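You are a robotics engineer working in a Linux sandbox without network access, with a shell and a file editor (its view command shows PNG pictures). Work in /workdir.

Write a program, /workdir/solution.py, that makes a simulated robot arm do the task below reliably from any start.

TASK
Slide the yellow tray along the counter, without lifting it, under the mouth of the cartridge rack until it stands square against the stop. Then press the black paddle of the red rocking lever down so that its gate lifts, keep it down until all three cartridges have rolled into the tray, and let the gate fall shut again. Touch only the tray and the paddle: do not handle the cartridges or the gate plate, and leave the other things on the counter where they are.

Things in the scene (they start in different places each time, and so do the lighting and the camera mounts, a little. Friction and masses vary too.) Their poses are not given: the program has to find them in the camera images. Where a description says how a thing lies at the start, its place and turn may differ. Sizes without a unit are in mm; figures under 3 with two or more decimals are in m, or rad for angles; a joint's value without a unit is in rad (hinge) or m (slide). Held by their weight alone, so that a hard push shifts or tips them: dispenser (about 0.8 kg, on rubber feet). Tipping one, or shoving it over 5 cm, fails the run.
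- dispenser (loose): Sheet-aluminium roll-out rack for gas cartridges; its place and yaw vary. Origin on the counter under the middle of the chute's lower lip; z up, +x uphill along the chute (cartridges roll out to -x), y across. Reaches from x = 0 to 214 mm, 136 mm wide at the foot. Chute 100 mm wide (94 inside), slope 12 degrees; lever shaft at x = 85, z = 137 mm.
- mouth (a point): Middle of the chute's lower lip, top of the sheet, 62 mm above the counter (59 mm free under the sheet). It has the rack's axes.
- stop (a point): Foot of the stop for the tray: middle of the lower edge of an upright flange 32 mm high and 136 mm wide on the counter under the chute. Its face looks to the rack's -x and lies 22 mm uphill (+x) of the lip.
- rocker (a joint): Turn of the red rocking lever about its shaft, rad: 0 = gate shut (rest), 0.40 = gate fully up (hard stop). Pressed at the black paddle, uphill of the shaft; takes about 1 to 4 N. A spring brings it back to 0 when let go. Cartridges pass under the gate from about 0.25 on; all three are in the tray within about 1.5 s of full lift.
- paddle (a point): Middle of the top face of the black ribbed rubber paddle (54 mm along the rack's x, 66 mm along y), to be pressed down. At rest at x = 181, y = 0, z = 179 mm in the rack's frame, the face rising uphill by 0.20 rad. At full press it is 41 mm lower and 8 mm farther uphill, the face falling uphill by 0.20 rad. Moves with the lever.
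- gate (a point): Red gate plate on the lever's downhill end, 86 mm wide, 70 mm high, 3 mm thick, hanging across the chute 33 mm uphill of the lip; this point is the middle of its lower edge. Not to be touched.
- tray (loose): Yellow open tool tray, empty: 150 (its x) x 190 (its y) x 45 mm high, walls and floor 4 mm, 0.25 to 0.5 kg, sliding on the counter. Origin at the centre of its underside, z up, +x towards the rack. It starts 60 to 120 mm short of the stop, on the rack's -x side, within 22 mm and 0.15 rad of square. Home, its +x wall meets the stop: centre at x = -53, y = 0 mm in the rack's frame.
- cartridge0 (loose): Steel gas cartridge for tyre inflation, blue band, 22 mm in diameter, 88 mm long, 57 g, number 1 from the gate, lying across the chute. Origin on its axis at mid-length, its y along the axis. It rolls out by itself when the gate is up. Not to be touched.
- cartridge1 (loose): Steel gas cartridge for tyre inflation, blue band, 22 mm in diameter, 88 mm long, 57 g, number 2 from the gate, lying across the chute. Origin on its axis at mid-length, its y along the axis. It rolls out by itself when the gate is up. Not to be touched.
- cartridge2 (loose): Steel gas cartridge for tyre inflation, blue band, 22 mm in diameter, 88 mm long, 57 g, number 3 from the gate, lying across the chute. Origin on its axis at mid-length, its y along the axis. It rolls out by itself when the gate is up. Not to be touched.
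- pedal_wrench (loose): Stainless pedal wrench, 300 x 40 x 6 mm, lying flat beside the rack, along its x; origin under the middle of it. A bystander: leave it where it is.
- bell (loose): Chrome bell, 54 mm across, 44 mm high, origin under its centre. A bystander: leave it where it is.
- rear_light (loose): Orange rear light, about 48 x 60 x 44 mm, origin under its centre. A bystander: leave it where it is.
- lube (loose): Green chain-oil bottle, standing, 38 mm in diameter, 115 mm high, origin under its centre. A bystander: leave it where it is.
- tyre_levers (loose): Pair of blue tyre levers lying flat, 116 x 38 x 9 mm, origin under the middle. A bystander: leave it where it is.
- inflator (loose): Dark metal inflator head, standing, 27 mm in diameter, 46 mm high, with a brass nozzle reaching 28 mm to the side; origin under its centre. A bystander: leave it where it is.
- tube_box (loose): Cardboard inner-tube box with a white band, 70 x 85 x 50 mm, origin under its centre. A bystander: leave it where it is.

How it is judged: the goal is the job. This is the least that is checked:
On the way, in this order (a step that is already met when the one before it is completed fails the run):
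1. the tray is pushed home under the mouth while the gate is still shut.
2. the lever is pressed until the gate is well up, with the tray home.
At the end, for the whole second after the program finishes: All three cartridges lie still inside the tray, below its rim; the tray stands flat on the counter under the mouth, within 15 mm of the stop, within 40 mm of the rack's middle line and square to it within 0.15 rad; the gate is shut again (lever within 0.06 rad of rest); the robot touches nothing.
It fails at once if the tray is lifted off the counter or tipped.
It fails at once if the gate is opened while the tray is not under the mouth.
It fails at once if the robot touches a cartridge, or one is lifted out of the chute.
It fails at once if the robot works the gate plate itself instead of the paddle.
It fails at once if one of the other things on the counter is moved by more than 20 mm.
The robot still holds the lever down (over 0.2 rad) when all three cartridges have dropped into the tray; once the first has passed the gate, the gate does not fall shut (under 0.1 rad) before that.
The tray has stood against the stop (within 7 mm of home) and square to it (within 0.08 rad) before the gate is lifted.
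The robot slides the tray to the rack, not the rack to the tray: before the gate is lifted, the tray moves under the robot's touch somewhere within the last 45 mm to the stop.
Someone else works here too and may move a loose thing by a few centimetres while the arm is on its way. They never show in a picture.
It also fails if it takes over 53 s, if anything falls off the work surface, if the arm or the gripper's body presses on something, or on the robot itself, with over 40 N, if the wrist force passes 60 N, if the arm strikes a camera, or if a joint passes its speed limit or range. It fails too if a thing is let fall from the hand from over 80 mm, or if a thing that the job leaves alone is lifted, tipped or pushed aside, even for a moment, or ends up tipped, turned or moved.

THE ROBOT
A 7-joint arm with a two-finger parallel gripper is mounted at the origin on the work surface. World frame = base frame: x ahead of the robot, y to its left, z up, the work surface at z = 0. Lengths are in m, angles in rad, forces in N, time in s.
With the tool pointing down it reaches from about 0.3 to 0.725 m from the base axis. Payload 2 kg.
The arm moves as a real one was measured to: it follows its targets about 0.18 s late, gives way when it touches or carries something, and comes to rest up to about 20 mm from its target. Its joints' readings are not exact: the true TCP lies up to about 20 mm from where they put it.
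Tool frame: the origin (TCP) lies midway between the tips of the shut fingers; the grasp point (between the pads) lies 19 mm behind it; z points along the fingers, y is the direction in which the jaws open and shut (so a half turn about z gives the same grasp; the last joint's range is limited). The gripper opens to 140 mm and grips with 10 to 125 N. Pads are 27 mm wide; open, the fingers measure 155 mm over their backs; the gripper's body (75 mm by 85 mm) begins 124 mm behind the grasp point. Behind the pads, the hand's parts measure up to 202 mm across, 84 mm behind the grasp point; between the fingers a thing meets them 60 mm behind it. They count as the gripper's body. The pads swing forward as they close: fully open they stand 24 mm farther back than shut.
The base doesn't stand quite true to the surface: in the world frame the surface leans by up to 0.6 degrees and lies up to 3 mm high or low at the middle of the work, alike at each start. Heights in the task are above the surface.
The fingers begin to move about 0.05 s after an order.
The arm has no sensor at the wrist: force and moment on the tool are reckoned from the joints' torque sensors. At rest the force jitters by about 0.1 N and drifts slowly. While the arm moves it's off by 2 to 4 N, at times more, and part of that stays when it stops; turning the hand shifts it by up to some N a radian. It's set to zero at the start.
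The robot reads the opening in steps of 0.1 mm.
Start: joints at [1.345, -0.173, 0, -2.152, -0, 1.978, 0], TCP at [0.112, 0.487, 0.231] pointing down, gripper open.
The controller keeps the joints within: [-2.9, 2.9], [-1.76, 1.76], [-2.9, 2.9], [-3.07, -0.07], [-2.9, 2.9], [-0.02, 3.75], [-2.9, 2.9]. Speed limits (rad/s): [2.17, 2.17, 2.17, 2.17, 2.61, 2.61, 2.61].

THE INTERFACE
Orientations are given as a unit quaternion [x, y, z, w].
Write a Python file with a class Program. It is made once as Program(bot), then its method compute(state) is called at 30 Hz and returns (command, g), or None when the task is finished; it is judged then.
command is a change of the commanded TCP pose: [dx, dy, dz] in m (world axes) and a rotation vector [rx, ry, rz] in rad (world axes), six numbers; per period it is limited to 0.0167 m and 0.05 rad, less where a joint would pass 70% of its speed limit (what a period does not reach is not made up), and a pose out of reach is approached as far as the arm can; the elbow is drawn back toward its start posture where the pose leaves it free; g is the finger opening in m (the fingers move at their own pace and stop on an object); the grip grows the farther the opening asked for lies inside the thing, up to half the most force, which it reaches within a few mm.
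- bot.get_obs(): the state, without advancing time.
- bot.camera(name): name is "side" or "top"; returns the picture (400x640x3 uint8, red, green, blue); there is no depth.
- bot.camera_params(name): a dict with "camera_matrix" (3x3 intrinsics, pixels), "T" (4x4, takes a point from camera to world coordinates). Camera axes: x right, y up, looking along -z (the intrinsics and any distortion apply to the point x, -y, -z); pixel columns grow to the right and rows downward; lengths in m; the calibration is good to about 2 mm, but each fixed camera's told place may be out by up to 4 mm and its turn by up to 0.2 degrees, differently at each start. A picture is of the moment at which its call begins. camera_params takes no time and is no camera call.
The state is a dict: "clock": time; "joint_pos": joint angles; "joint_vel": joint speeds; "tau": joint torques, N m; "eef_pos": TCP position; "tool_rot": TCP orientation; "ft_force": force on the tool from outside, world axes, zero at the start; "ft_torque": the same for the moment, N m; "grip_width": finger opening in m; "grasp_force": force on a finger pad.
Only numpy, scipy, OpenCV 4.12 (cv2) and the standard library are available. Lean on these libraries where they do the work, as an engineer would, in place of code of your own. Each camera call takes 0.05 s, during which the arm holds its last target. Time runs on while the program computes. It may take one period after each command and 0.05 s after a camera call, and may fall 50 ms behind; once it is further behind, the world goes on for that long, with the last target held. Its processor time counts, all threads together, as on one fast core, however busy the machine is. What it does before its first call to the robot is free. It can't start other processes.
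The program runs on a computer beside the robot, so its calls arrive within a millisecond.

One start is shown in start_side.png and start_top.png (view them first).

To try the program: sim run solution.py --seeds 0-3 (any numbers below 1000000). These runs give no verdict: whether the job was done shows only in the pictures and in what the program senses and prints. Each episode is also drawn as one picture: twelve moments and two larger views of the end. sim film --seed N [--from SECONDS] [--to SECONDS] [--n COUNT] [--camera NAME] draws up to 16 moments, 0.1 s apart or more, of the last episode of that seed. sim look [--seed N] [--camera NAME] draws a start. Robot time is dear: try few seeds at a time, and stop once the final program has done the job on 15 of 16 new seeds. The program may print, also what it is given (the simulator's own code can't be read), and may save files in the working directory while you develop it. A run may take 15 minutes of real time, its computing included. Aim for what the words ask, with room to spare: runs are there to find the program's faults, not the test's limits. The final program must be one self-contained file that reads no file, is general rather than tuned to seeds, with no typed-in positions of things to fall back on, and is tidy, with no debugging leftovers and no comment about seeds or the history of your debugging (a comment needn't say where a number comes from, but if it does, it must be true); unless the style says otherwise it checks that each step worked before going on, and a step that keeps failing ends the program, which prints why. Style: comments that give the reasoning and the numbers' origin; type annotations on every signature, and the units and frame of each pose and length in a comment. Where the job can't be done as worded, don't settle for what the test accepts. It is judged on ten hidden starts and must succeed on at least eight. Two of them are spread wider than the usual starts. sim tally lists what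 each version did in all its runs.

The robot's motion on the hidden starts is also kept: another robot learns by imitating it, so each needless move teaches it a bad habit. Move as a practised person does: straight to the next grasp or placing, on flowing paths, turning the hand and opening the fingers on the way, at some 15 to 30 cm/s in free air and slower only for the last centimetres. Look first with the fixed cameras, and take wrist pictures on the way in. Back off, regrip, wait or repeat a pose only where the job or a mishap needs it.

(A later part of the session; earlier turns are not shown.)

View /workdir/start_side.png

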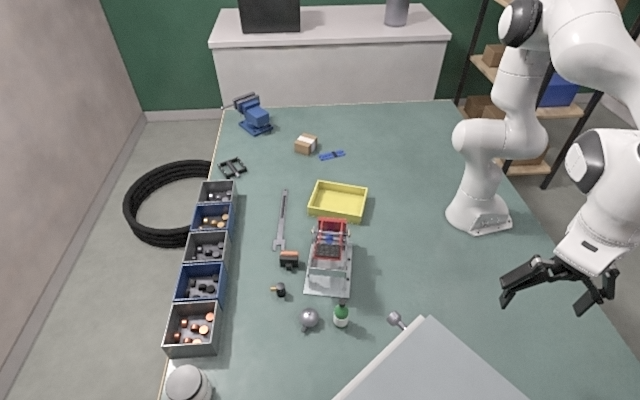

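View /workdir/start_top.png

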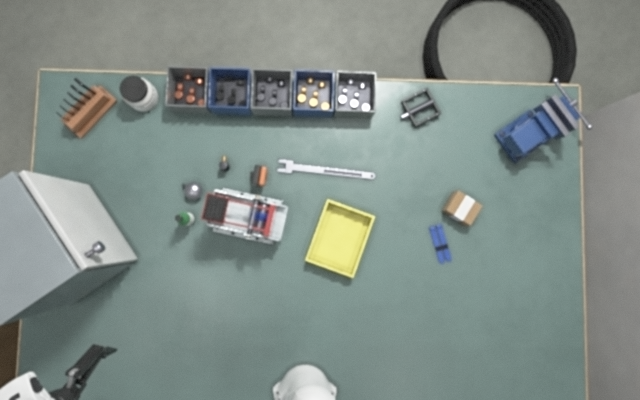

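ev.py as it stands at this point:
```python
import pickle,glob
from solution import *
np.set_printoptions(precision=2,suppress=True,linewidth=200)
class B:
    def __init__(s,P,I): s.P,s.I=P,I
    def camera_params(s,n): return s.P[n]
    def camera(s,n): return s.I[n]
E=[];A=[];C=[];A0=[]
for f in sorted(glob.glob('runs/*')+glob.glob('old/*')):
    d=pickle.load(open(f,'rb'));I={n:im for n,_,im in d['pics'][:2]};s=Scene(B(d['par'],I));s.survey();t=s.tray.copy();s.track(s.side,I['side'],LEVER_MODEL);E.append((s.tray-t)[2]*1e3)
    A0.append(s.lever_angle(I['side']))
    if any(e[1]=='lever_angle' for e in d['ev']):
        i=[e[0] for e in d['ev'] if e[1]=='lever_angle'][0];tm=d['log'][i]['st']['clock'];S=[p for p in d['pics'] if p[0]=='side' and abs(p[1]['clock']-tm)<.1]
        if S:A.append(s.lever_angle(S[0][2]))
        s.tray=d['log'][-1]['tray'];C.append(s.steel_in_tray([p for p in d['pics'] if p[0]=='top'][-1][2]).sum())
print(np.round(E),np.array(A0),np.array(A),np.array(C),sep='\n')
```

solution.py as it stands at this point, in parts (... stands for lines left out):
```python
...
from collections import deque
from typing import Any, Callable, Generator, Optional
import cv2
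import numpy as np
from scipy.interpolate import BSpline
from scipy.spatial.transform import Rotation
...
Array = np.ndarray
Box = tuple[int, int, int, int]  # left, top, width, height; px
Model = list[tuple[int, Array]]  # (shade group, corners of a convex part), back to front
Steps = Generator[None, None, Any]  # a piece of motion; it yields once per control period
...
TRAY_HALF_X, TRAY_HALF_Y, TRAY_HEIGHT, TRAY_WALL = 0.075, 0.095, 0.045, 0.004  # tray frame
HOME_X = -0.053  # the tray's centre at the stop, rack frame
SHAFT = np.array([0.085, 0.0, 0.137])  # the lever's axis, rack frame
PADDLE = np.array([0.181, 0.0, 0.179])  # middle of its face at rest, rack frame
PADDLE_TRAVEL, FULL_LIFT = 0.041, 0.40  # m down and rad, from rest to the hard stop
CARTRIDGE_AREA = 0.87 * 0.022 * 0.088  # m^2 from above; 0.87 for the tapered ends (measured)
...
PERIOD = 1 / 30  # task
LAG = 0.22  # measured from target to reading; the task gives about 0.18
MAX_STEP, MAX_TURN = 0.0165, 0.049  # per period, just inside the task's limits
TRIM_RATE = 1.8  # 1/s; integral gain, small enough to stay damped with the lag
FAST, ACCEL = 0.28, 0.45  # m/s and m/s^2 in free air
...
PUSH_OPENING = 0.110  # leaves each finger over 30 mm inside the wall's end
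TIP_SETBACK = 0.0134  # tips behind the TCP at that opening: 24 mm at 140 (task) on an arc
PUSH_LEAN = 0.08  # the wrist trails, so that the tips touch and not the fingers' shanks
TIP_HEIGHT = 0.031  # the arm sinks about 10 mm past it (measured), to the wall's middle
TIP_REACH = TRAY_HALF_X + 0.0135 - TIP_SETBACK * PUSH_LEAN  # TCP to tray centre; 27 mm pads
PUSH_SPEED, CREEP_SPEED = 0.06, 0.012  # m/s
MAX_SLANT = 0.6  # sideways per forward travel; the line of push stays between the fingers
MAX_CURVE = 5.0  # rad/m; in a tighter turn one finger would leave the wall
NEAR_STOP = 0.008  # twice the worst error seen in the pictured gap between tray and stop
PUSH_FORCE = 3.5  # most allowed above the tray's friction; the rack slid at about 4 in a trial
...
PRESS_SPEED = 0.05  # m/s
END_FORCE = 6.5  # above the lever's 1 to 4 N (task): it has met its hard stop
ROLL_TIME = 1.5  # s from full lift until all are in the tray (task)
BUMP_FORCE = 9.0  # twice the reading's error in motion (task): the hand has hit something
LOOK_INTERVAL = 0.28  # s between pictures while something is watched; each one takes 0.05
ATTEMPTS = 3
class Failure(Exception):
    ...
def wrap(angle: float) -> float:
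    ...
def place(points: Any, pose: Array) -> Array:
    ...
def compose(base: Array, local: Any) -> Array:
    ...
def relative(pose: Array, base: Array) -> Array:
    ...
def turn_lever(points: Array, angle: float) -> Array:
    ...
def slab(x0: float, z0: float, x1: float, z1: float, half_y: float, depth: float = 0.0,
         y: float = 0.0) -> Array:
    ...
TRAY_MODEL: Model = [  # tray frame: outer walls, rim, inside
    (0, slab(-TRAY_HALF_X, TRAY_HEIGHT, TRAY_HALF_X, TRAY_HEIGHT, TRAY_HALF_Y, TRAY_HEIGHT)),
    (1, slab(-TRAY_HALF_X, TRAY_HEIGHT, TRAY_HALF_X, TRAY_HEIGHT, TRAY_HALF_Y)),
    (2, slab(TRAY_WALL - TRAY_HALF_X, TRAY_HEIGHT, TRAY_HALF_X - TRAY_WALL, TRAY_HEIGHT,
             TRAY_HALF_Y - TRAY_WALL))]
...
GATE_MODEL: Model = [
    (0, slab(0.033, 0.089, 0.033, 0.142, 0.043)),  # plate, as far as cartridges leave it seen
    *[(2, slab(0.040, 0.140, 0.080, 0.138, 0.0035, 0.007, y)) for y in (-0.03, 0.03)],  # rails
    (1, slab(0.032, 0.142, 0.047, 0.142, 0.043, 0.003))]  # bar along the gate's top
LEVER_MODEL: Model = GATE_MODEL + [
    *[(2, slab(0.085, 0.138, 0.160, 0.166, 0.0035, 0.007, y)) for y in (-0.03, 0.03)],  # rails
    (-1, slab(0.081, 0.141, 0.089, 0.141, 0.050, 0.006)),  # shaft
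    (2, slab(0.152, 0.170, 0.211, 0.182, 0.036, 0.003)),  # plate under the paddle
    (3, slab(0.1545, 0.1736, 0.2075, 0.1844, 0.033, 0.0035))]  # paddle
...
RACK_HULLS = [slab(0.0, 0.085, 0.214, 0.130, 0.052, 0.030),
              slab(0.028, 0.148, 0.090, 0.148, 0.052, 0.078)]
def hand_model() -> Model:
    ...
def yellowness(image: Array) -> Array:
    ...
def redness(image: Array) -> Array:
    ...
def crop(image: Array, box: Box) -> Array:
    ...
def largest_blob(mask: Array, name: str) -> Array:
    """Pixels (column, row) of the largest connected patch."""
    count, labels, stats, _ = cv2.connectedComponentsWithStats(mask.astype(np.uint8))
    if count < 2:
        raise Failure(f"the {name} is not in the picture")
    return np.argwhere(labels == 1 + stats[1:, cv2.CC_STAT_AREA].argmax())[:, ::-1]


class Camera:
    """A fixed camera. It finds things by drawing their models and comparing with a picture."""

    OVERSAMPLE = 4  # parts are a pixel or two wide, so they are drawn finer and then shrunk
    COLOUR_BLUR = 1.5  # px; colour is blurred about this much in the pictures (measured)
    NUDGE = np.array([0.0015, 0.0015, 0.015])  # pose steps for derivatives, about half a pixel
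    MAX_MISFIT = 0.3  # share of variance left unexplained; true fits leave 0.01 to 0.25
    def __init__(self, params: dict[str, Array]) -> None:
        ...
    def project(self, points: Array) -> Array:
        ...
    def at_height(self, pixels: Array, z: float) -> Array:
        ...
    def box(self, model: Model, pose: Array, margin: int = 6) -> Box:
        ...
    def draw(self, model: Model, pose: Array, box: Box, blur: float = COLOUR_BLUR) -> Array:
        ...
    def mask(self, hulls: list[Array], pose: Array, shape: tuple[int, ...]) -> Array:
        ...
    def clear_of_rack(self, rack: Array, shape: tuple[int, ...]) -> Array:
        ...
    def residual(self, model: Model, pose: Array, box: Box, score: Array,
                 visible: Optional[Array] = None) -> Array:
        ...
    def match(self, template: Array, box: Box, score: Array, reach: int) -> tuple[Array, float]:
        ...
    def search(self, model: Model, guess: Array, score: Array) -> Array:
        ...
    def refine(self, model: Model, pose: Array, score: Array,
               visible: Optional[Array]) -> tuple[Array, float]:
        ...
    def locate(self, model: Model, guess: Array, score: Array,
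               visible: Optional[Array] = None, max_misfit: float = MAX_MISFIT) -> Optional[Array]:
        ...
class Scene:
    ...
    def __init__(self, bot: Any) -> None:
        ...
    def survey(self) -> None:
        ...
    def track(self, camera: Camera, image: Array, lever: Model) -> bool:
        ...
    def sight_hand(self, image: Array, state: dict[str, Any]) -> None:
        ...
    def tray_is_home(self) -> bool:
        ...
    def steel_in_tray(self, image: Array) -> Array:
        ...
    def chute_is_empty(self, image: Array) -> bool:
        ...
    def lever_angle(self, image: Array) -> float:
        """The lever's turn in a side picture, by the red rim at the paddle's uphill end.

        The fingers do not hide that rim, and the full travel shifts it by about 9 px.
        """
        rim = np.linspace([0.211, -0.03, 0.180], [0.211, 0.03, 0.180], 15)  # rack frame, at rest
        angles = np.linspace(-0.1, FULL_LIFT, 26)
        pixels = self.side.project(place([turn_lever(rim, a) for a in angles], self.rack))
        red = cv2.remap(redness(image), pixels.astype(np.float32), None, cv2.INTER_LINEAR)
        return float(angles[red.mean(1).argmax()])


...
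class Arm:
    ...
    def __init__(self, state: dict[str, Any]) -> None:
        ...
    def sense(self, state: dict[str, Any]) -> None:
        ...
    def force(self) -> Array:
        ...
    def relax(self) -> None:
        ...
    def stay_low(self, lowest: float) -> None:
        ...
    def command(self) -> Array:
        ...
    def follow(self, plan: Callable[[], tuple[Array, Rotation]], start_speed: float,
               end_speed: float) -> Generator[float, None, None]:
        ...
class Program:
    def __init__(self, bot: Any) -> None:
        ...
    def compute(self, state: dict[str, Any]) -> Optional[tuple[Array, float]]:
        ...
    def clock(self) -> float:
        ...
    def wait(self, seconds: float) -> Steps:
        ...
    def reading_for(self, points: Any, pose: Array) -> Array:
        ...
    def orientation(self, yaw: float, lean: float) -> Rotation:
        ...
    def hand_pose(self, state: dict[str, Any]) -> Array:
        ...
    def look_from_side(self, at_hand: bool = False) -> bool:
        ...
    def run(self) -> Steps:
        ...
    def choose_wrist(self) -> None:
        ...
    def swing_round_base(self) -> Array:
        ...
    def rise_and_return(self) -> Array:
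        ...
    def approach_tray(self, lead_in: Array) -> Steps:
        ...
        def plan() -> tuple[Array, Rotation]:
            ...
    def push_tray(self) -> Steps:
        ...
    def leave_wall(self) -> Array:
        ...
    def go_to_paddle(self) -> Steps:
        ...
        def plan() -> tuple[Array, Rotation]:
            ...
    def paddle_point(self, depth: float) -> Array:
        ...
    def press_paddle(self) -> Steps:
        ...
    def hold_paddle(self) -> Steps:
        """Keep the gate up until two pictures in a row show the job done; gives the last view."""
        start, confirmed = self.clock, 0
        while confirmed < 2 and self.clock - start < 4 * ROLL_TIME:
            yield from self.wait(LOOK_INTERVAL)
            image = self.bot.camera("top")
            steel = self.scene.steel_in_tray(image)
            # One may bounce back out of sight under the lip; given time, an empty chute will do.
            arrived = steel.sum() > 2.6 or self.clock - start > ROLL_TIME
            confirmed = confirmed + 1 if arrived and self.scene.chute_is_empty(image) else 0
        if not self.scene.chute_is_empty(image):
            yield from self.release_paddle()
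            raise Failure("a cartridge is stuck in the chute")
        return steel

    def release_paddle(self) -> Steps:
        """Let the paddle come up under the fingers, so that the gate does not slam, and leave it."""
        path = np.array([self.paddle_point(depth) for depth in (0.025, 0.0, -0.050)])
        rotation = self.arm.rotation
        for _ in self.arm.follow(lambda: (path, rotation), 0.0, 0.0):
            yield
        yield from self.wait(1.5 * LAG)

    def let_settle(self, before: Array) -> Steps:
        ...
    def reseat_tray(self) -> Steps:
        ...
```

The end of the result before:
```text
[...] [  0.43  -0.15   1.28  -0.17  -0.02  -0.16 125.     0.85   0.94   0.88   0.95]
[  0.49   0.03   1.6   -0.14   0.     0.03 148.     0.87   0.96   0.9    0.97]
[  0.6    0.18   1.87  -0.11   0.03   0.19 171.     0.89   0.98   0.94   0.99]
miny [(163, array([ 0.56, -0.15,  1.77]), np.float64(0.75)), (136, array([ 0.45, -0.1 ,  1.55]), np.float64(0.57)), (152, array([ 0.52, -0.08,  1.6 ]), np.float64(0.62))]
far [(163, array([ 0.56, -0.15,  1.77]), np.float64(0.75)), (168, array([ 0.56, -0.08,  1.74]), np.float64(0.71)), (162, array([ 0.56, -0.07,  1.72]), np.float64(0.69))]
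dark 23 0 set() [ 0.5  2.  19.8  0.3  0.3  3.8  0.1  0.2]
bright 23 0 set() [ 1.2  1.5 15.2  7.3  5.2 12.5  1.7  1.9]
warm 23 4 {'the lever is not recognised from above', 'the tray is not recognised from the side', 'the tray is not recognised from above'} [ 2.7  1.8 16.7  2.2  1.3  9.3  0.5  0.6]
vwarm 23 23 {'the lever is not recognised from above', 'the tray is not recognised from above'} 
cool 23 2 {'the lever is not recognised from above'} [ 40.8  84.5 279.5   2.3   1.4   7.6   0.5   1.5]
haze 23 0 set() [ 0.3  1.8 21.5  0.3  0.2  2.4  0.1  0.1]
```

```bash
cd /workdir; sed -i 's/\[0.211, -0.03, 0.180\], \[0.211, 0.03, 0.180\]/[0.211, -0.03, 0.177], [0.211, 0.03, 0.177]/' solution.py; python3 ev.py | tail -3; sed -n '1,62p;268,760p' solution.py; awk 'length>100{print FILENAME": "FNR}' solution.py
```

```text
[-0.04 -0.04 -0.06 -0.06 -0.06 -0.06 -0.04 -0.02 -0.04 -0.04 -0.04 -0.04 -0.06 -0.04 -0.06 -0.04 -0.06 -0.06 -0.04 -0.04 -0.04 -0.06 -0.02]
[-0.06 -0.04 -0.06 -0.06 -0.06 -0.06 -0.04 -0.04 -0.04 -0.04 -0.04 -0.04 -0.06 -0.06 -0.06 -0.04 -0.04 -0.04 -0.06 -0.02]
[2.94 2.96 2.81 2.78 3.13 2.56 2.8  2.88 3.13 3.04 2.87 2.88 2.75 2.91 2.99 2.77 2.97 2.17 2.79 2.93 2.85]
"""Slide the tray under the cartridge rack, then hold the paddle down until the rack is empty.

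The two fingertips, set apart, push the tray's back wall: two contacts steer the tray as a
flat hand would and, unlike a grasp, do not carry it. The shut fingers then press the paddle.
The cameras say where things are; force says when the stop and the lever's end are reached.

Units are m, rad, s and N unless a comment says mm or px. A "pose" is (x, y, yaw) on the
counter, in the world frame unless stated. Rack, tray and tool frames are those of the task.
Figures marked "task" come from the task's text, "measured" from pictures and logs of trials.
"""
from collections import deque
from typing import Any, Callable, Generator, Optional

import cv2
import numpy as np
from scipy.interpolate import BSpline
from scipy.spatial.transform import Rotation

cv2.setNumThreads(1)  # All threads count as processor time, and the images are small.

Array = np.ndarray
Box = tuple[int, int, int, int]  # left, top, width, height; px
Model = list[tuple[int, Array]]  # (shade group, corners of a convex part), back to front
Steps = Generator[None, None, Any]  # a piece of motion; it yields once per control period

# --- The things (task) ---
TRAY_HALF_X, TRAY_HALF_Y, TRAY_HEIGHT, TRAY_WALL = 0.075, 0.095, 0.045, 0.004  # tray frame
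HOME_X = -0.053  # the tray's centre at the stop, rack frame
SHAFT = np.array([0.085, 0.0, 0.137])  # the lever's axis, rack frame
PADDLE = np.array([0.181, 0.0, 0.179])  # middle of its face at rest, rack frame
PADDLE_TRAVEL, FULL_LIFT = 0.041, 0.40  # m down and rad, from rest to the hard stop
CARTRIDGE_AREA = 0.87 * 0.022 * 0.088  # m^2 from above; 0.87 for the tapered ends (measured)

# --- The arm ---
PERIOD = 1 / 30  # task
LAG = 0.22  # measured from target to reading; the task gives about 0.18
MAX_STEP, MAX_TURN = 0.0165, 0.049  # per period, just inside the task's limits
TRIM_RATE = 1.8  # 1/s; integral gain, small enough to stay damped with the lag
FAST, ACCEL = 0.28, 0.45  # m/s and m/s^2 in free air

# --- The push ---
PUSH_OPENING = 0.110  # leaves each finger over 30 mm inside the wall's end
TIP_SETBACK = 0.0134  # tips behind the TCP at that opening: 24 mm at 140 (task) on an arc
PUSH_LEAN = 0.08  # the wrist trails, so that the tips touch and not the fingers' shanks
TIP_HEIGHT = 0.031  # the arm sinks about 10 mm past it (measured), to the wall's middle
TIP_REACH = TRAY_HALF_X + 0.0135 - TIP_SETBACK * PUSH_LEAN  # TCP to tray centre; 27 mm pads
PUSH_SPEED, CREEP_SPEED = 0.06, 0.012  # m/s
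MAX_SLANT = 0.6  # sideways per forward travel; the line of push stays between the fingers
MAX_CURVE = 5.0  # rad/m; in a tighter turn one finger would leave the wall
NEAR_STOP = 0.008  # twice the worst error seen in the pictured gap between tray and stop
PUSH_FORCE = 3.5  # most allowed above the tray's friction; the rack slid at about 4 in a trial

# --- The press ---
PRESS_SPEED = 0.05  # m/s
END_FORCE = 6.5  # above the lever's 1 to 4 N (task): it has met its hard stop
ROLL_TIME = 1.5  # s from full lift until all are in the tray (task)
BUMP_FORCE = 9.0  # twice the reading's error in motion (task): the hand has hit something

LOOK_INTERVAL = 0.28  # s between pictures while something is watched; each one takes 0.05
ATTEMPTS = 3


        box = self.box(model, pose)
        error = self.residual(model, pose, box, score, visible)
        for _ in range(5):
            slopes = [self.residual(model, pose + nudge, box, score, visible) - error
                      for nudge in np.diag(self.NUDGE)]
            step = np.linalg.lstsq(np.column_stack(slopes), -error, rcond=None)[0].clip(-5, 5)
            pose = pose + step * self.NUDGE
            error = self.residual(model, pose, box, score, visible)
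            if np.abs(step).max() < 0.4:
                break
        return pose, float(error @ error)

    def locate(self, model: Model, guess: Array, score: Array,
               visible: Optional[Array] = None, max_misfit: float = MAX_MISFIT) -> Optional[Array]:
        """The pose of a thing that is at or some centimetres from `guess`; None if not seen."""
        error = self.residual(model, guess, self.box(model, guess), score, visible)
        if error @ error > self.MAX_MISFIT:
            guess = self.search(model, guess, score)
        pose, misfit = self.refine(model, guess, score, visible)
        return pose if misfit < max_misfit else None


class Scene:
    """What the cameras tell: the poses of rack and tray, and the error of the TCP's reading.

    The top camera gives the first poses and watches the press. While the arm pushes it is in
    that camera's way, so the side camera, which sees rack, tray and hand in a row, takes over.
    """

    def __init__(self, bot: Any) -> None:
        self.bot = bot
        self.top, self.side = Camera(bot.camera_params("top")), Camera(bot.camera_params("side"))
        self.hand = hand_model()
        self.rack, self.tray = np.zeros(3), np.zeros(3)  # poses; set by survey()
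        self.stop_x = HOME_X  # where the tray's centre appears when it meets the stop, rack frame
        self.loaded = False  # whether the cartridges are in the tray
        self.hand_error = np.zeros(3)  # true TCP minus its reading, world axes
        self.hand_sightings = 0
        self.background = np.zeros((0, 0, 3))  # log of the side picture with the arm away

    def survey(self) -> None:
        """Find tray and rack with no prior knowledge, and align the side camera to the top one."""
        image = self.bot.camera("top")
        yellow, red = yellowness(image), redness(image)
        # The tray is the largest yellow patch, the gate's bar the strongest red one.
        pixels = largest_blob(yellow > 0.35 * cv2.blur(yellow, (15, 15)).max(), "tray")
        outline = self.top.at_height(pixels, TRAY_HEIGHT)[:, :2].astype(np.float32)
        centre, (width, length), degrees = cv2.minAreaRect(outline)
        yaw = np.radians(degrees) + (np.pi / 2 if width > length else 0)
        smooth = cv2.GaussianBlur(red, (0, 0), 2)
        pixels = largest_blob(smooth > 0.6 * smooth.max(), "lever")
        bar = GATE_MODEL[-1][1].mean(0)  # rack frame
        gate = self.top.at_height(pixels.mean(0), bar[2])[:2]
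        if (gate - centre) @ [np.cos(yaw), np.sin(yaw)] < 0:
            yaw += np.pi  # the tray's +x is towards the rack
        guess = compose(np.append(gate, wrap(yaw)), [-bar[0], 0, 0])
        lenient = 2 * Camera.MAX_MISFIT  # nothing is hidden yet, so a poor fit only means glare
        rack = self.top.locate(LEVER_MODEL, self.top.search(LEVER_MODEL, guess, red), red,
                               None, lenient)
        if rack is None:
            raise Failure("the lever is not recognised from above")
        tray = self.top.locate(TRAY_MODEL, np.append(centre, wrap(yaw)), yellow,
                               self.top.clear_of_rack(rack, image.shape), lenient)
        if tray is None:
            raise Failure("the tray is not recognised from above")
        self.rack, self.tray = rack, tray

        image = self.bot.camera("side")
        self.background = np.log(image.astype(np.float32) + 8)
        seen = self.side.locate(TRAY_MODEL, tray, yellowness(image),
                                self.side.clear_of_rack(rack, image.shape), lenient)
        if seen is None:
            raise Failure("the tray is not recognised from the side")
        middle = [0, 0, TRAY_HEIGHT / 2]  # tray frame
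        self.side.shift += (self.side.project(place(middle, seen))
                            - self.side.project(place(middle, tray)))

    def track(self, camera: Camera, image: Array, lever: Model) -> bool:
        """Bring rack and tray up to date from `image`; true if the tray was seen."""
        rack = camera.locate(lever, self.rack, redness(image))
        # Later views are poorer than the first, so only a change beyond their error counts.
        if rack is not None and np.any(np.abs(relative(rack, self.rack)) > [0.008, 0.008, 0.08]):
            self.rack = rack
        visible = camera.clear_of_rack(self.rack, image.shape)
        if self.loaded:  # go by the tray's two ends, and leave out where the cartridges roll
            visible *= 1 - camera.mask([slab(-0.11, 0.03, 0.11, 0.03, 0.06)], self.tray, image.shape)
        tray = camera.locate(TRAY_MODEL, self.tray, yellowness(image), visible)
        if tray is not None:
            self.tray = tray
        return tray is not None

    def sight_hand(self, image: Array, state: dict[str, Any]) -> None:
        """Compare the hand in a side picture with where the joint readings put it.

        One view shows the error across the line of sight only. What is left along it is too
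        small to miss a 45 mm wall or a 54 mm paddle.
        """
        tcp, rotation = state["eef_pos"], Rotation.from_quat(state["tool_rot"])
        model = [(group, rotation.apply(part) + tcp) for group, part in self.hand]
        change = np.abs(np.log(image.astype(np.float32) + 8) - self.background)
        change = np.minimum(np.maximum.reduce(cv2.split(change)), 0.7)  # a factor of 2 is enough
        box = self.side.box(model, np.zeros(3), 3)
        template = self.side.draw(model, np.zeros(3), box, blur=0.8)[..., 0].copy()
        shift, quality = self.side.match(template, box, change, 9)  # 9 px is about 35 mm
        if quality > 0.5:
            slopes = (self.side.project(tcp + 0.001 * np.eye(3)) - self.side.project(tcp)) / 0.001
            error = np.linalg.pinv(slopes.T) @ shift
            self.hand_sightings += 1
            self.hand_error += (error - self.hand_error) / self.hand_sightings

    def tray_is_home(self) -> bool:
        """Inside the task's bounds: 7 mm and 0.08 rad when empty, 15 mm and 0.15 rad when full."""
        x, y, yaw = relative(self.tray, self.rack)
        gap, skew = (0.011, 0.12) if self.loaded else (0.006, 0.07)
        return x > self.stop_x - gap and abs(y) < 0.037 and abs(yaw) < skew  # 40 mm aside (task)

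    def steel_in_tray(self, image: Array) -> Array:
        """What is not yellow on the tray's floor, seen from above: cartridges' worth per pixel."""
        half_x, half_y, z = TRAY_HALF_X - 0.005, TRAY_HALF_Y - 0.005, 0.02  # tray frame
        floor = self.top.mask([slab(-half_x, z, half_x, z, half_y)], self.tray, image.shape)
        pixel_area = 4 * half_x * half_y / floor.sum()
        floor = floor * self.top.clear_of_rack(self.rack, image.shape) > 0
        # Divided by brightness, so that a shadow on the floor stays yellow.
        tint = yellowness(image)[floor] / (image[floor].max(1) + 10.0)
        return (tint < 0.6 * np.percentile(tint, 75)) * pixel_area / CARTRIDGE_AREA

    def chute_is_empty(self, image: Array) -> bool:
        """No blue band shows on the chute's middle line in a picture from above."""
        strip = slab(0.010, 0.086, 0.110, 0.107, 0.015)  # rack frame, level with the bands' tops
        r, g, b = image[self.top.mask([strip], self.rack, image.shape) > 0].T.astype(float)
        return np.count_nonzero(b > 1.25 * np.maximum(r, g) + 10) < 8  # a band covers about 50 px

    def lever_angle(self, image: Array) -> float:
        """The lever's turn in a side picture, by the red rim at the paddle's uphill end.

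        The fingers do not hide that rim, and the full travel shifts it by about 9 px.
        """
        rim = np.linspace([0.211, -0.03, 0.177], [0.211, 0.03, 0.177], 15)  # rack frame, at rest
        angles = np.linspace(-0.1, FULL_LIFT, 26)
        pixels = self.side.project(place([turn_lever(rim, a) for a in angles], self.rack))
        red = cv2.remap(redness(image), pixels.astype(np.float32), None, cv2.INTER_LINEAR)
        return float(angles[red.mean(1).argmax()])


# ---------------------------------------------------------------- motion

class Arm:
    """Turns a reference for the TCP's reading into commands, and smooths the force.

    Joint friction leaves the arm up to 20 mm short of its target, so the difference between
    the reading and the reference of LAG ago is integrated and added to the target.
    """

    def __init__(self, state: dict[str, Any]) -> None:
        self.state = state
        self.position = state["eef_pos"].copy()  # reference, world
        self.rotation = Rotation.from_quat(state["tool_rot"])  # reference, tool to world
        self.opening = state["grip_width"]
        self.sent_position, self.sent_rotation = self.position.copy(), self.rotation
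        self.trim = np.zeros(6)  # m and rad, world axes
        self.trimming = True  # off against a stop, where the trim would only build up force
        self.dt = PERIOD
        self.history = deque([(state["clock"], self.position.copy(), self.rotation)], maxlen=20)
        self.forces = deque([state["ft_force"]], maxlen=5)

    def sense(self, state: dict[str, Any]) -> None:
        # Time lost to a camera call is made up, so that the arm keeps its pace.
        self.dt = float(np.clip(state["clock"] - self.state["clock"], PERIOD, 0.09))
        self.state = state
        self.forces.append(state["ft_force"])

    @property
    def force(self) -> Array:
        """On the tool, world axes, averaged over five periods."""
        return np.mean(self.forces, axis=0)

    def relax(self) -> None:
        """Put the reference where the hand is, which takes away most of a contact's force."""
        self.position = self.state["eef_pos"].copy()

    def stay_low(self, lowest: float) -> None:
        """If the hand has sunk below the reference, keep it there (down to `lowest`, world z)."""
        drop = self.position[2] - np.clip(self.state["eef_pos"][2], lowest, self.position[2])
        self.position[2] -= drop
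        self.trim[2] += drop  # so that the target itself does not move
        for _, past, _ in self.history:
            past[2] = min(past[2], self.position[2])

    def command(self) -> Array:
        now = self.state["clock"]
        _, position, rotation = min(self.history, key=lambda past: abs(now - LAG - past[0]))
        self.history.append((now, self.position.copy(), self.rotation))
        if self.trimming:
            reading = Rotation.from_quat(self.state["tool_rot"])
            error = np.append(position - self.state["eef_pos"],
                              (rotation * reading.inv()).as_rotvec())
            # At speed most of the error is inexact lag, which should not be stored.
            speed = np.linalg.norm(self.position - position) / LAG
            self.trim += error * TRIM_RATE * self.dt / (1 + (speed / 0.12) ** 2)
        step = self.position + self.trim[:3] - self.sent_position
< truncated lines 266-269 >
...= MAX_TURN / max(MAX_TURN, np.linalg.norm(turn))
        self.sent_position = self.sent_position + step
        self.sent_rotation = Rotation.from_rotvec(turn) * self.sent_rotation
        return np.append(step, turn)

    def follow(self, plan: Callable[[], tuple[Array, Rotation]], start_speed: float,
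               end_speed: float) -> Generator[float, None, None]:
        """Run along a B-spline from the present reference; yields the distance still to go.

        `plan` gives the further control points (world) and the final orientation. It is asked
        every period and the path eases over to its answer, so news needs no stop.
        """
        first_rotation = self.rotation
        points = np.vstack([self.position, plan()[0]])
        turn = (plan()[1] * first_rotation.inv()).as_rotvec()
        degree = min(3, len(points) - 1)
        knots = np.r_[[0] * degree, np.linspace(0, 1, len(points) - degree + 1), [1] * degree]
        basis = BSpline(knots, np.eye(len(points)), degree)
        grid = np.linspace(0, 1, 200)
        weights, slopes, bends = basis(grid), basis(grid, 1), basis(grid, 2)
        u, speed, turned = 0.0, start_speed, 0.0
        while u < 1:
            wanted, last_rotation = plan()
            ease = min(1.0, self.dt / 0.15)
            points[1:] += ease * (wanted - points[1:])
            # While the goal is jumping by centimetres, give the path time to catch up with it.
            top_speed = FAST / (1 + (np.abs(wanted - points[1:]).max() / 0.012) ** 4)
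            turn += ease * ((last_rotation * first_rotation.inv()).as_rotvec() - turn)
            lengths = np.linalg.norm(np.diff(weights @ points, axis=0), axis=1)
            arc = np.append(0, np.cumsum(lengths))
            done = np.interp(u, grid, arc)
            # Go as fast as still allows braking for each bend ahead and for the end.
            tangent = slopes @ points
            radius = (np.linalg.norm(tangent, axis=1) ** 3
                      / (np.linalg.norm(np.cross(tangent, bends @ points), axis=1) + 1e-9))
            allowed = np.append(2 * ACCEL * radius[:-1], end_speed ** 2) + 2 * ACCEL * (arc - done)
            speed = min(speed + ACCEL * self.dt, top_speed, np.sqrt(allowed[arc >= done].min()))
            done = min(done + max(speed, 0.01) * self.dt, arc[-1])
            u = float(np.interp(done, arc, grid))
            self.position = basis(u) @ points
            turned = max(turned, min(1.0, done / (0.85 * arc[-1])))  # aligned before the end
            self.rotation = (Rotation.from_rotvec(turn * turned ** 2 * (3 - 2 * turned))
                             * first_rotation)
            yield arc[-1] - done


class Program:
    def __init__(self, bot: Any) -> None:
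        self.bot = bot
        self.scene = Scene(bot)
        self.arm = Arm(bot.get_obs())
        self.half_turn = 0.0  # added to the hand's yaw where the last joint needs it
        self.last_look = -np.inf  # s
        self.job = self.run()

    def compute(self, state: dict[str, Any]) -> Optional[tuple[Array, float]]:
        self.arm.sense(state)
        try:
            next(self.job)
        except StopIteration:
            return None
        except Failure as reason:
            print(f"Stopped: {reason}.")
            return None
        return self.arm.command(), self.arm.opening

    # ---- helpers

    @property
    def clock(self) -> float:
        return self.arm.state["clock"]

    def wait(self, seconds: float) -> Steps:
        until = self.clock + seconds
        while self.clock < until:
            yield

    def reading_for(self, points: Any, pose: Array) -> Array:
        """The TCP readings (world) that put the true TCP at `points` in the frame of `pose`."""
        return place(points, pose) - self.scene.hand_error

    def orientation(self, yaw: float, lean: float) -> Rotation:
        """Fingers down with the jaws across the heading `yaw`, the wrist trailing by `lean`."""
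        return (Rotation.from_euler("ZYX", [yaw, -lean, np.pi])
                * Rotation.from_euler("Z", self.half_turn))

    def hand_pose(self, state: dict[str, Any]) -> Array:
        """The TCP's reading as a pose, heading the way the fingers push."""
        x, y, _ = Rotation.from_quat(state["tool_rot"]).apply([0, 1, 0])
        return np.append(state["eef_pos"][:2], np.arctan2(x, -y) + self.half_turn)

    def look_from_side(self, at_hand: bool = False) -> bool:
        """Update the scene from a side picture; true if the tray was seen."""
        state = self.bot.get_obs()
        self.last_look = state["clock"]
        image = self.bot.camera("side")
        if at_hand and abs(state["grip_width"] - PUSH_OPENING) < 0.003:
            self.scene.sight_hand(image, state)
        return self.scene.track(self.scene.side, image, LEVER_MODEL)

    # ---- the job

    def run(self) -> Steps:
        self.scene.survey()
        self.choose_wrist()
        lead_in = self.swing_round_base()
        for _ in range(ATTEMPTS):
            if (yield from self.approach_tray(lead_in)):
                yield from self.push_tray()
                if (yield from self.go_to_paddle()):
                    break
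            lead_in = self.rise_and_return()
        else:
            raise Failure(f"the tray is not home after {ATTEMPTS} attempts")
        yield from self.press_paddle()
        steel = yield from self.hold_paddle()
        yield from self.release_paddle()
        self.scene.loaded = True
        if self.scene.lever_angle(self.bot.camera("side")) > 0.12:  # 0.06 plus the view's error
            raise Failure("the gate has not fallen shut")
        steel = yield from self.let_settle(steel)
        # One cartridge can lie out of sight under the lip.
        if steel.sum() < 1.5:
            raise Failure("not all cartridges are in the tray")
        yield from self.reseat_tray()

    def choose_wrist(self) -> None:
        """Use the grip that needs the least turning, unless the last joint would run out."""
        state = self.arm.state
        goal = place([-TIP_REACH, 0, 0], self.scene.tray)
        # With the hand pointing down, joint 7 takes up the base's swing less the hand's turn.
        swing = np.arctan2(goal[1], goal[0]) - np.arctan2(state["eef_pos"][1], state["eef_pos"][0])
        joint = state["joint_pos"][6] + swing - wrap(self.scene.tray[2] - self.hand_pose(state)[2])
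        if abs(joint) > 2.75:  # its range ends at 2.9 (task)
            self.half_turn = np.pi

    def swing_round_base(self) -> Array:
        """Control points (world) for a gentle arc from the start towards the tray.

        A straight line would pass so near the base that the shoulder crosses its singular pose
        and the elbow whips round (seen in trials). The arc keeps well above the 185 mm rack.
        """
        start, goal = self.arm.position, place([-0.11, 0, 0], self.scene.tray)
        shares = np.array([0.25, 0.5, 0.75])
        radius = np.interp(shares, [0, 1], [np.hypot(*start[:2]), np.hypot(*goal[:2])])
        angle = np.interp(shares, [0, 1], [np.arctan2(start[1], start[0]),
                                           np.arctan2(goal[1], goal[0])])
        return np.column_stack([radius * np.cos(angle), radius * np.sin(angle), [0.27, 0.28, 0.25]])

    def rise_and_return(self) -> Array:
        """Control points (world) that lead up and back behind the tray for another attempt."""
        here = self.arm.position
        height = max(here[2] + 0.04, 0.12)
        return np.array([[*here[:2], height], place([-0.09, 0, height], self.scene.tray)])

    def approach_tray(self, lead_in: Array) -> Steps:
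        """Come down behind the tray and curve in to its wall; false if something was in the way."""
        arm, scene = self.arm, self.scene
        z = TIP_HEIGHT - TIP_SETBACK
        # Tray frame. The fingers pass the rim about 30 mm behind the wall: more than the TCP's
        # error, and room for a tray that is moved at the last moment.
        descent = [[-TIP_REACH - gap, 0, z + rise] for gap, rise in
                   ((0.035, 0.12), (0.035, 0.04), (0.030, 0.0), (0.005, 0.0))]

        def plan() -> tuple[Array, Rotation]:
            return (np.vstack([lead_in, self.reading_for(descent, scene.tray)]),
                    self.orientation(scene.tray[2], PUSH_LEAN))

        arm.opening = PUSH_OPENING
        free_force = arm.force[2]
        for to_go in arm.follow(plan, 0.0, PUSH_SPEED):
            if to_go > 0.15:
                free_force = arm.force[2]
            elif arm.force[2] - free_force > BUMP_FORCE:
                arm.relax()
                return False
            if to_go < 0.25 and self.clock - self.last_look > LOOK_INTERVAL:
                self.look_from_side(at_hand=to_go > 0.05)
            yield
        return True

    def push_tray(self) -> Steps:
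        """Push the tray along a path that centres and squares it, until the stop is felt."""
        arm, scene = self.arm, self.scene
        hand = np.append(arm.position[:2], scene.tray[2])  # the reference, as a pose
        # The tray's pose in the frame of the hand's reading: expected at first, then as seen.
        hold = relative(compose(hand + [*scene.hand_error[:2], 0], [TIP_REACH, 0, 0]), hand)
        start, lowest = self.clock, arm.position[2] - 0.012
        sliding = deque(maxlen=20)  # resistance while the tray still slides freely
        recent = deque(maxlen=7)  # (reading, resistance) over the last 0.2 s
        while True:
            if self.clock - self.last_look > LOOK_INTERVAL:
                reading = self.hand_pose(self.bot.get_obs())
                touching = self.clock - start > 2 * LAG
                if touching:
                    scene.tray = compose(reading, hold)  # where to start looking
                if self.look_from_side() and touching:
                    hold += 0.7 * (relative(scene.tray, reading) - hold)
            x, y, yaw = relative(compose(hand, hold), scene.rack)  # the tray by the reference
            to_go = HOME_X - x
            gap = HOME_X - relative(compose(self.hand_pose(arm.state), hold), scene.rack)[0]
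            heading = np.array([np.cos(scene.rack[2]), np.sin(scene.rack[2]), 0])
            resistance = -arm.force @ heading
            if gap > NEAR_STOP or not sliding:
                sliding.append(resistance)
            recent.append((arm.state["eef_pos"], resistance))
            # In motion the force is too noisy to show a gentle touch, but the stall is sharp:
            # the hand makes under a fifth of its creep while the force grows.
            advance = (recent[-1][0] - recent[0][0]) @ heading
            stalled = advance < 0.0004 and resistance > recent[0][1] + 0.4
            if gap < NEAR_STOP and stalled:
                scene.stop_x = HOME_X - gap
                break
            missed = hold[0] < TIP_REACH - 0.025  # the fingers have passed over the wall
            blocked = stalled and resistance - np.median(sliding) > PUSH_FORCE
            if missed or blocked or gap < -0.005 or to_go < -0.015:
                break
            arm.trimming = gap > NEAR_STOP
            forward = arm.dt * np.clip(3 * to_go, CREEP_SPEED, PUSH_SPEED)
            slant = curve = 0.0
            if to_go > 0.003:
                # Steering is spread over the way that is left, to be done 10 mm before the stop.
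                span = max(to_go - 0.010, 0.012) / 1.3
                slant = np.clip(-y / span, -MAX_SLANT, MAX_SLANT)
                curve = np.clip(-yaw / span, -MAX_CURVE, MAX_CURVE)
            tray = compose(scene.rack, [x + forward, y + slant * forward, yaw + curve * forward])
            hand = compose(tray, relative(np.zeros(3), hold))
            arm.position = np.append(hand[:2], arm.position[2])
            arm.stay_low(lowest)  # rising fingers could drag the wall up with their rubber
            arm.rotation = self.orientation(hand[2], PUSH_LEAN)
            yield
        arm.relax()
        arm.trimming = True

    def leave_wall(self) -> Array:
        """Control points (world) back from the tray and then up, so as not to drag on its wall."""
        return place([[-0.026, 0, 0], [-0.032, 0, 0.012], [-0.032, 0, 0.08]],
                     np.array([0, 0, self.scene.rack[2]])) + self.arm.position

    def go_to_paddle(self) -> Steps:
        """Back off the wall and arch over to the paddle; false if the tray is seen not home."""
        arm, scene = self.arm, self.scene
        here, leave = arm.position.copy(), self.leave_wall()
        # Rack frame; the tips clear the gate (142 mm high) and the paddle's edge by 40 mm or more.
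        arch = [[-0.06, 0, 0.215], [0.10, 0, 0.255], PADDLE + [0, 0, 0.065], PADDLE + [0, 0, 0.018]]

        def plan() -> tuple[Array, Rotation]:
            return (np.vstack([leave, self.reading_for(arch, scene.rack)]),
                    self.orientation(scene.rack[2], 0.0))

        checked = False
        for _ in arm.follow(plan, 0.03, PRESS_SPEED):
            if not checked and arm.position[2] - here[2] > 0.03:
                checked = True
                if not (self.look_from_side() and scene.tray_is_home()):
                    return False
            if arm.position[2] - here[2] > 0.08:
                arm.opening = 0.0
            yield
        # The last chance to notice that someone has moved tray or rack.
        scene.track(scene.top, self.bot.camera("top"), GATE_MODEL)
        return scene.tray_is_home()

    def paddle_point(self, depth: float) -> Array:
        """The TCP reading (world) `depth` below the paddle at rest, on the lever's arc."""
        angle = FULL_LIFT * np.clip(depth / PADDLE_TRAVEL, 0, 1)
        return self.reading_for([turn_lever(PADDLE, angle)[0], 0, PADDLE[2] - depth],
                                self.scene.rack)

    def press_paddle(self) -> Steps:
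        """Follow the paddle down until the lever's hard stop is felt."""
        arm = self.arm
        depth = self.paddle_point(0.0)[2] - arm.position[2]
        free_force = arm.force[2]
        while arm.force[2] - free_force < END_FORCE:
            if depth > PADDLE_TRAVEL + 0.045:  # more than the TCP's error and the arm's give
                yield from self.release_paddle()
                raise Failure("the lever's end stop was not felt")
            arm.trimming = depth < 0
            depth += arm.dt * (PRESS_SPEED if depth < PADDLE_TRAVEL else 0.5 * PRESS_SPEED)
            arm.position = self.paddle_point(depth)
            yield
        # The arm has not yet followed the last orders; they would only add force.
        arm.position = self.paddle_point(depth - 0.5 * PRESS_SPEED * LAG)

    def hold_paddle(self) -> Steps:
        """Keep the gate up until two pictures in a row show the job done; gives the last view."""
        start, confirmed = self.clock, 0
        while confirmed < 2 and self.clock - start < 4 * ROLL_TIME:
            yield from self.wait(LOOK_INTERVAL)
solution.py: 353
solution.py: 772
```

```bash
cd /workdir; export OMP_NUM_THREADS=1 OPENBLAS_NUM_THREADS=1; cp edh.py ed.py; cat >> ed.py <<'E'
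rep("[0.211, -0.03, 0.177], [0.211, 0.03, 0.177]","[0.211, -0.03, 0.183], [0.211, 0.03, 0.183]")
rep('''        self.forces = deque([state["ft_force"]], maxlen=5)
''','''        self.forces = deque([state["ft_force"]], maxlen=5)
        self.recent = deque(maxlen=7)  # (TCP reading, smoothed force) over the last 0.2 s
''')
rep('''        self.forces.append(state["ft_force"])
''','''        self.forces.append(state["ft_force"])
        self.recent.append((state["eef_pos"], self.force))
''')
rep('''    def relax(self)''','''    def stalled(self, heading: Array) -> bool:
        """Whether the hand has stopped along `heading` (world) while the force against it grows.

        In motion the force alone is too noisy to show a gentle touch, but the stall is sharp:
        0.4 mm in 0.2 s is a sixth of the slowest creep, and 0.4 N four times the jitter at rest.
        """
        advance, push = (np.array(self.recent[-1]) - self.recent[0]) @ heading
        return advance < 0.0004 and push < -0.4

    def relax(self)''')
rep('''        recent = deque(maxlen=7)  # (reading, resistance) over the last 0.2 s
''','')
between('''            recent.append((arm.state''','''            if gap < NEAR_STOP and''','''            stalled = arm.stalled(heading)
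''')
rep('''            if missed or blocked or gap < -0.005 or to_go < -0.015:
                break
''','''            overrun = gap < -0.005 or to_go < -0.015  # the rack must be giving way, unfelt
            if missed or blocked or overrun:
                break
''')
rep('''        arm.relax()
        arm.trimming = True
''','''        scene.tray = compose(self.hand_pose(arm.state), hold)
        arm.relax()
        arm.trimming = True
''')
rep('''                if not (self.look_from_side() and scene.tray_is_home()):
                    return False
''','''                self.look_from_side()
                if not scene.tray_is_home():
                    return False
''')
rep('''        while arm.force[2] - free_force < END_FORCE:
''','''        while True:
            force = arm.force[2] - free_force
            if force > 3 * END_FORCE or (force > END_FORCE and arm.stalled(np.array([0, 0, -1]))):
                break
''')
between("END_FORCE =","\n","END_FORCE = 5.0  # a stall with more than the lever's 1 to 4 N (task) is its hard stop")
between("MAX_CURVE =","\n","MAX_CURVE = 5.0  # rad/m; squares the worst start (0.15 rad, task) in 30 mm of travel")
rep("# twice the worst error seen","# over twice the worst error seen")
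rep("# twice the reading's error in motion (task): the hand has hit something","# over twice the force's error in motion (task): the hand has hit something")
rep("# tips behind the TCP at that opening: 24 mm at 140 (task) on an arc","# tips behind the TCP then: 24 mm at 140 (task), on 100 mm links")
rep("# px; colour is blurred about this much in the pictures (measured)","# px; about the blur of colour edges in the pictures")
rep("shifts it by about 9 px","shifts it by over 10 px")
rep('''            visible *= 1 - camera.mask([slab(-0.11, 0.03, 0.11, 0.03, 0.06)], self.tray, image.shape)
''','''            middle = slab(-0.11, 0.03, 0.11, 0.03, 0.06)  # tray frame
            visible *= 1 - camera.mask([middle], self.tray, image.shape)
''')
rep('''"""Let the paddle come up under the fingers, so that the gate does not slam, and leave it."""''','''"""Rise along the paddle's arc, so that the gate does not slam, and stop 50 mm above."""''')
rep("The cameras say where things are; force says when","The cameras say where things are; touch says when")
rep("PUSH_SPEED, CREEP_SPEED = 0.06, 0.012  # m/s","PUSH_SPEED, CREEP_SPEED = 0.06, 0.012  # m/s; creeping, the lag costs under 3 mm at the stop")
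rep('''        return (tint < 0.6''','''        return (tint < 0.6''')
rep("arrived = steel.sum() > 2.6 or","arrived = steel.sum() > 2.5 or")
open('solution.py','w').write(s)
E
python3 ed.py; awk 'length>100{print FNR}' solution.py; python3 ev.py | tail -3
cat > ev2.py <<'E'
exec(open('ev.py').read().split('E=[]')[0])
O=[]
for f in sorted(glob.glob('runs/*')+glob.glob('old/*')):
    d=pickle.load(open(f,'rb'));I={n:im for n,_,im in d['pics'][:2]};s=Scene(B(d['par'],I));s.survey();T=[p[2] for p in d['pics'] if p[0]=='top']
    if len(T)<3: continue
    def nb(im):
        r,g,b=im[s.top.mask([slab(.01,.086,.11,.107,.015)],s.rack,im.shape)>0].T.astype(float);return int(np.count_nonzero(b>1.25*np.maximum(r,g)+10))
    m=s.top.mask([slab(.078,.137,.092,.137,.062)],s.rack,(400,640));P=place(np.stack(np.meshgrid(np.arange(.06,.11,.0005),np.arange(-.02,.02,.002),[.14]),-1)[:,:,0],s.rack)
    L=place(np.stack(np.meshgrid(np.arange(-.012,.012,.0002),np.arange(-.03,.03,.002),[.062]),-1)[:,:,0],s.rack);U=s.top.project(L).astype(np.float32)
    def lip(im):
        y=cv2.remap(yellowness(im),U,None,cv2.INTER_LINEAR).mean(0);return np.argmax(y<(y[:10].mean())/2)*.2-12
    O.append((nb(T[1]),nb(T[2]),nb(T[-1]),round(float(lip(T[-1])-lip(T[1])),1)))
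print(O);rim=np.array([.211,0,.183]);print(np.ptp(s.side.project(place([turn_lever(rim,a) for a in(0,.4)],s.rack)),axis=0))
E
python3 ev2.py
```

```text
[-0.02  0.   -0.02 -0.02 -0.04 -0.02 -0.02  0.    0.    0.    0.    0.   -0.02 -0.02 -0.04 -0.02 -0.04 -0.02 -0.02  0.    0.   -0.02  0.02]
[-0.02  0.   -0.02 -0.02 -0.04 -0.02 -0.02  0.   -0.02  0.   -0.02 -0.02 -0.02 -0.04 -0.02 -0.02  0.   -0.02 -0.02  0.02]
[2.94 2.96 2.81 2.78 3.13 2.56 2.8  2.88 3.13 3.04 2.87 2.88 2.75 2.91 2.99 2.77 2.97 2.17 2.79 2.93 2.85]
[(23, 0, 0, 0.0), (0, 0, 0, -0.2), (67, 0, 0, -0.2), (45, 0, 0, 1.4), (0, 0, 0, 0.0), (54, 0, 0, -8.4), (16, 0, 0, -0.2), (63, 0, 0, -0.2), (36, 0, 0, -0.2), (60, 0, 0, 0.2), (23, 0, 0, 0.0), (53, 0, 0, 0.0), (71, 0, 0, 0.2), (0, 0, 0, 0.2), (71, 0, 0, 0.0), (50, 0, 0, -0.2), (21, 0, 0, 1.8), (48, 0, 0, -8.0), (12, 0, 0, 0.0), (68, 0, 0, 1.8), (70, 0, 0, 0.0)]
[ 0.62 14.18]
```

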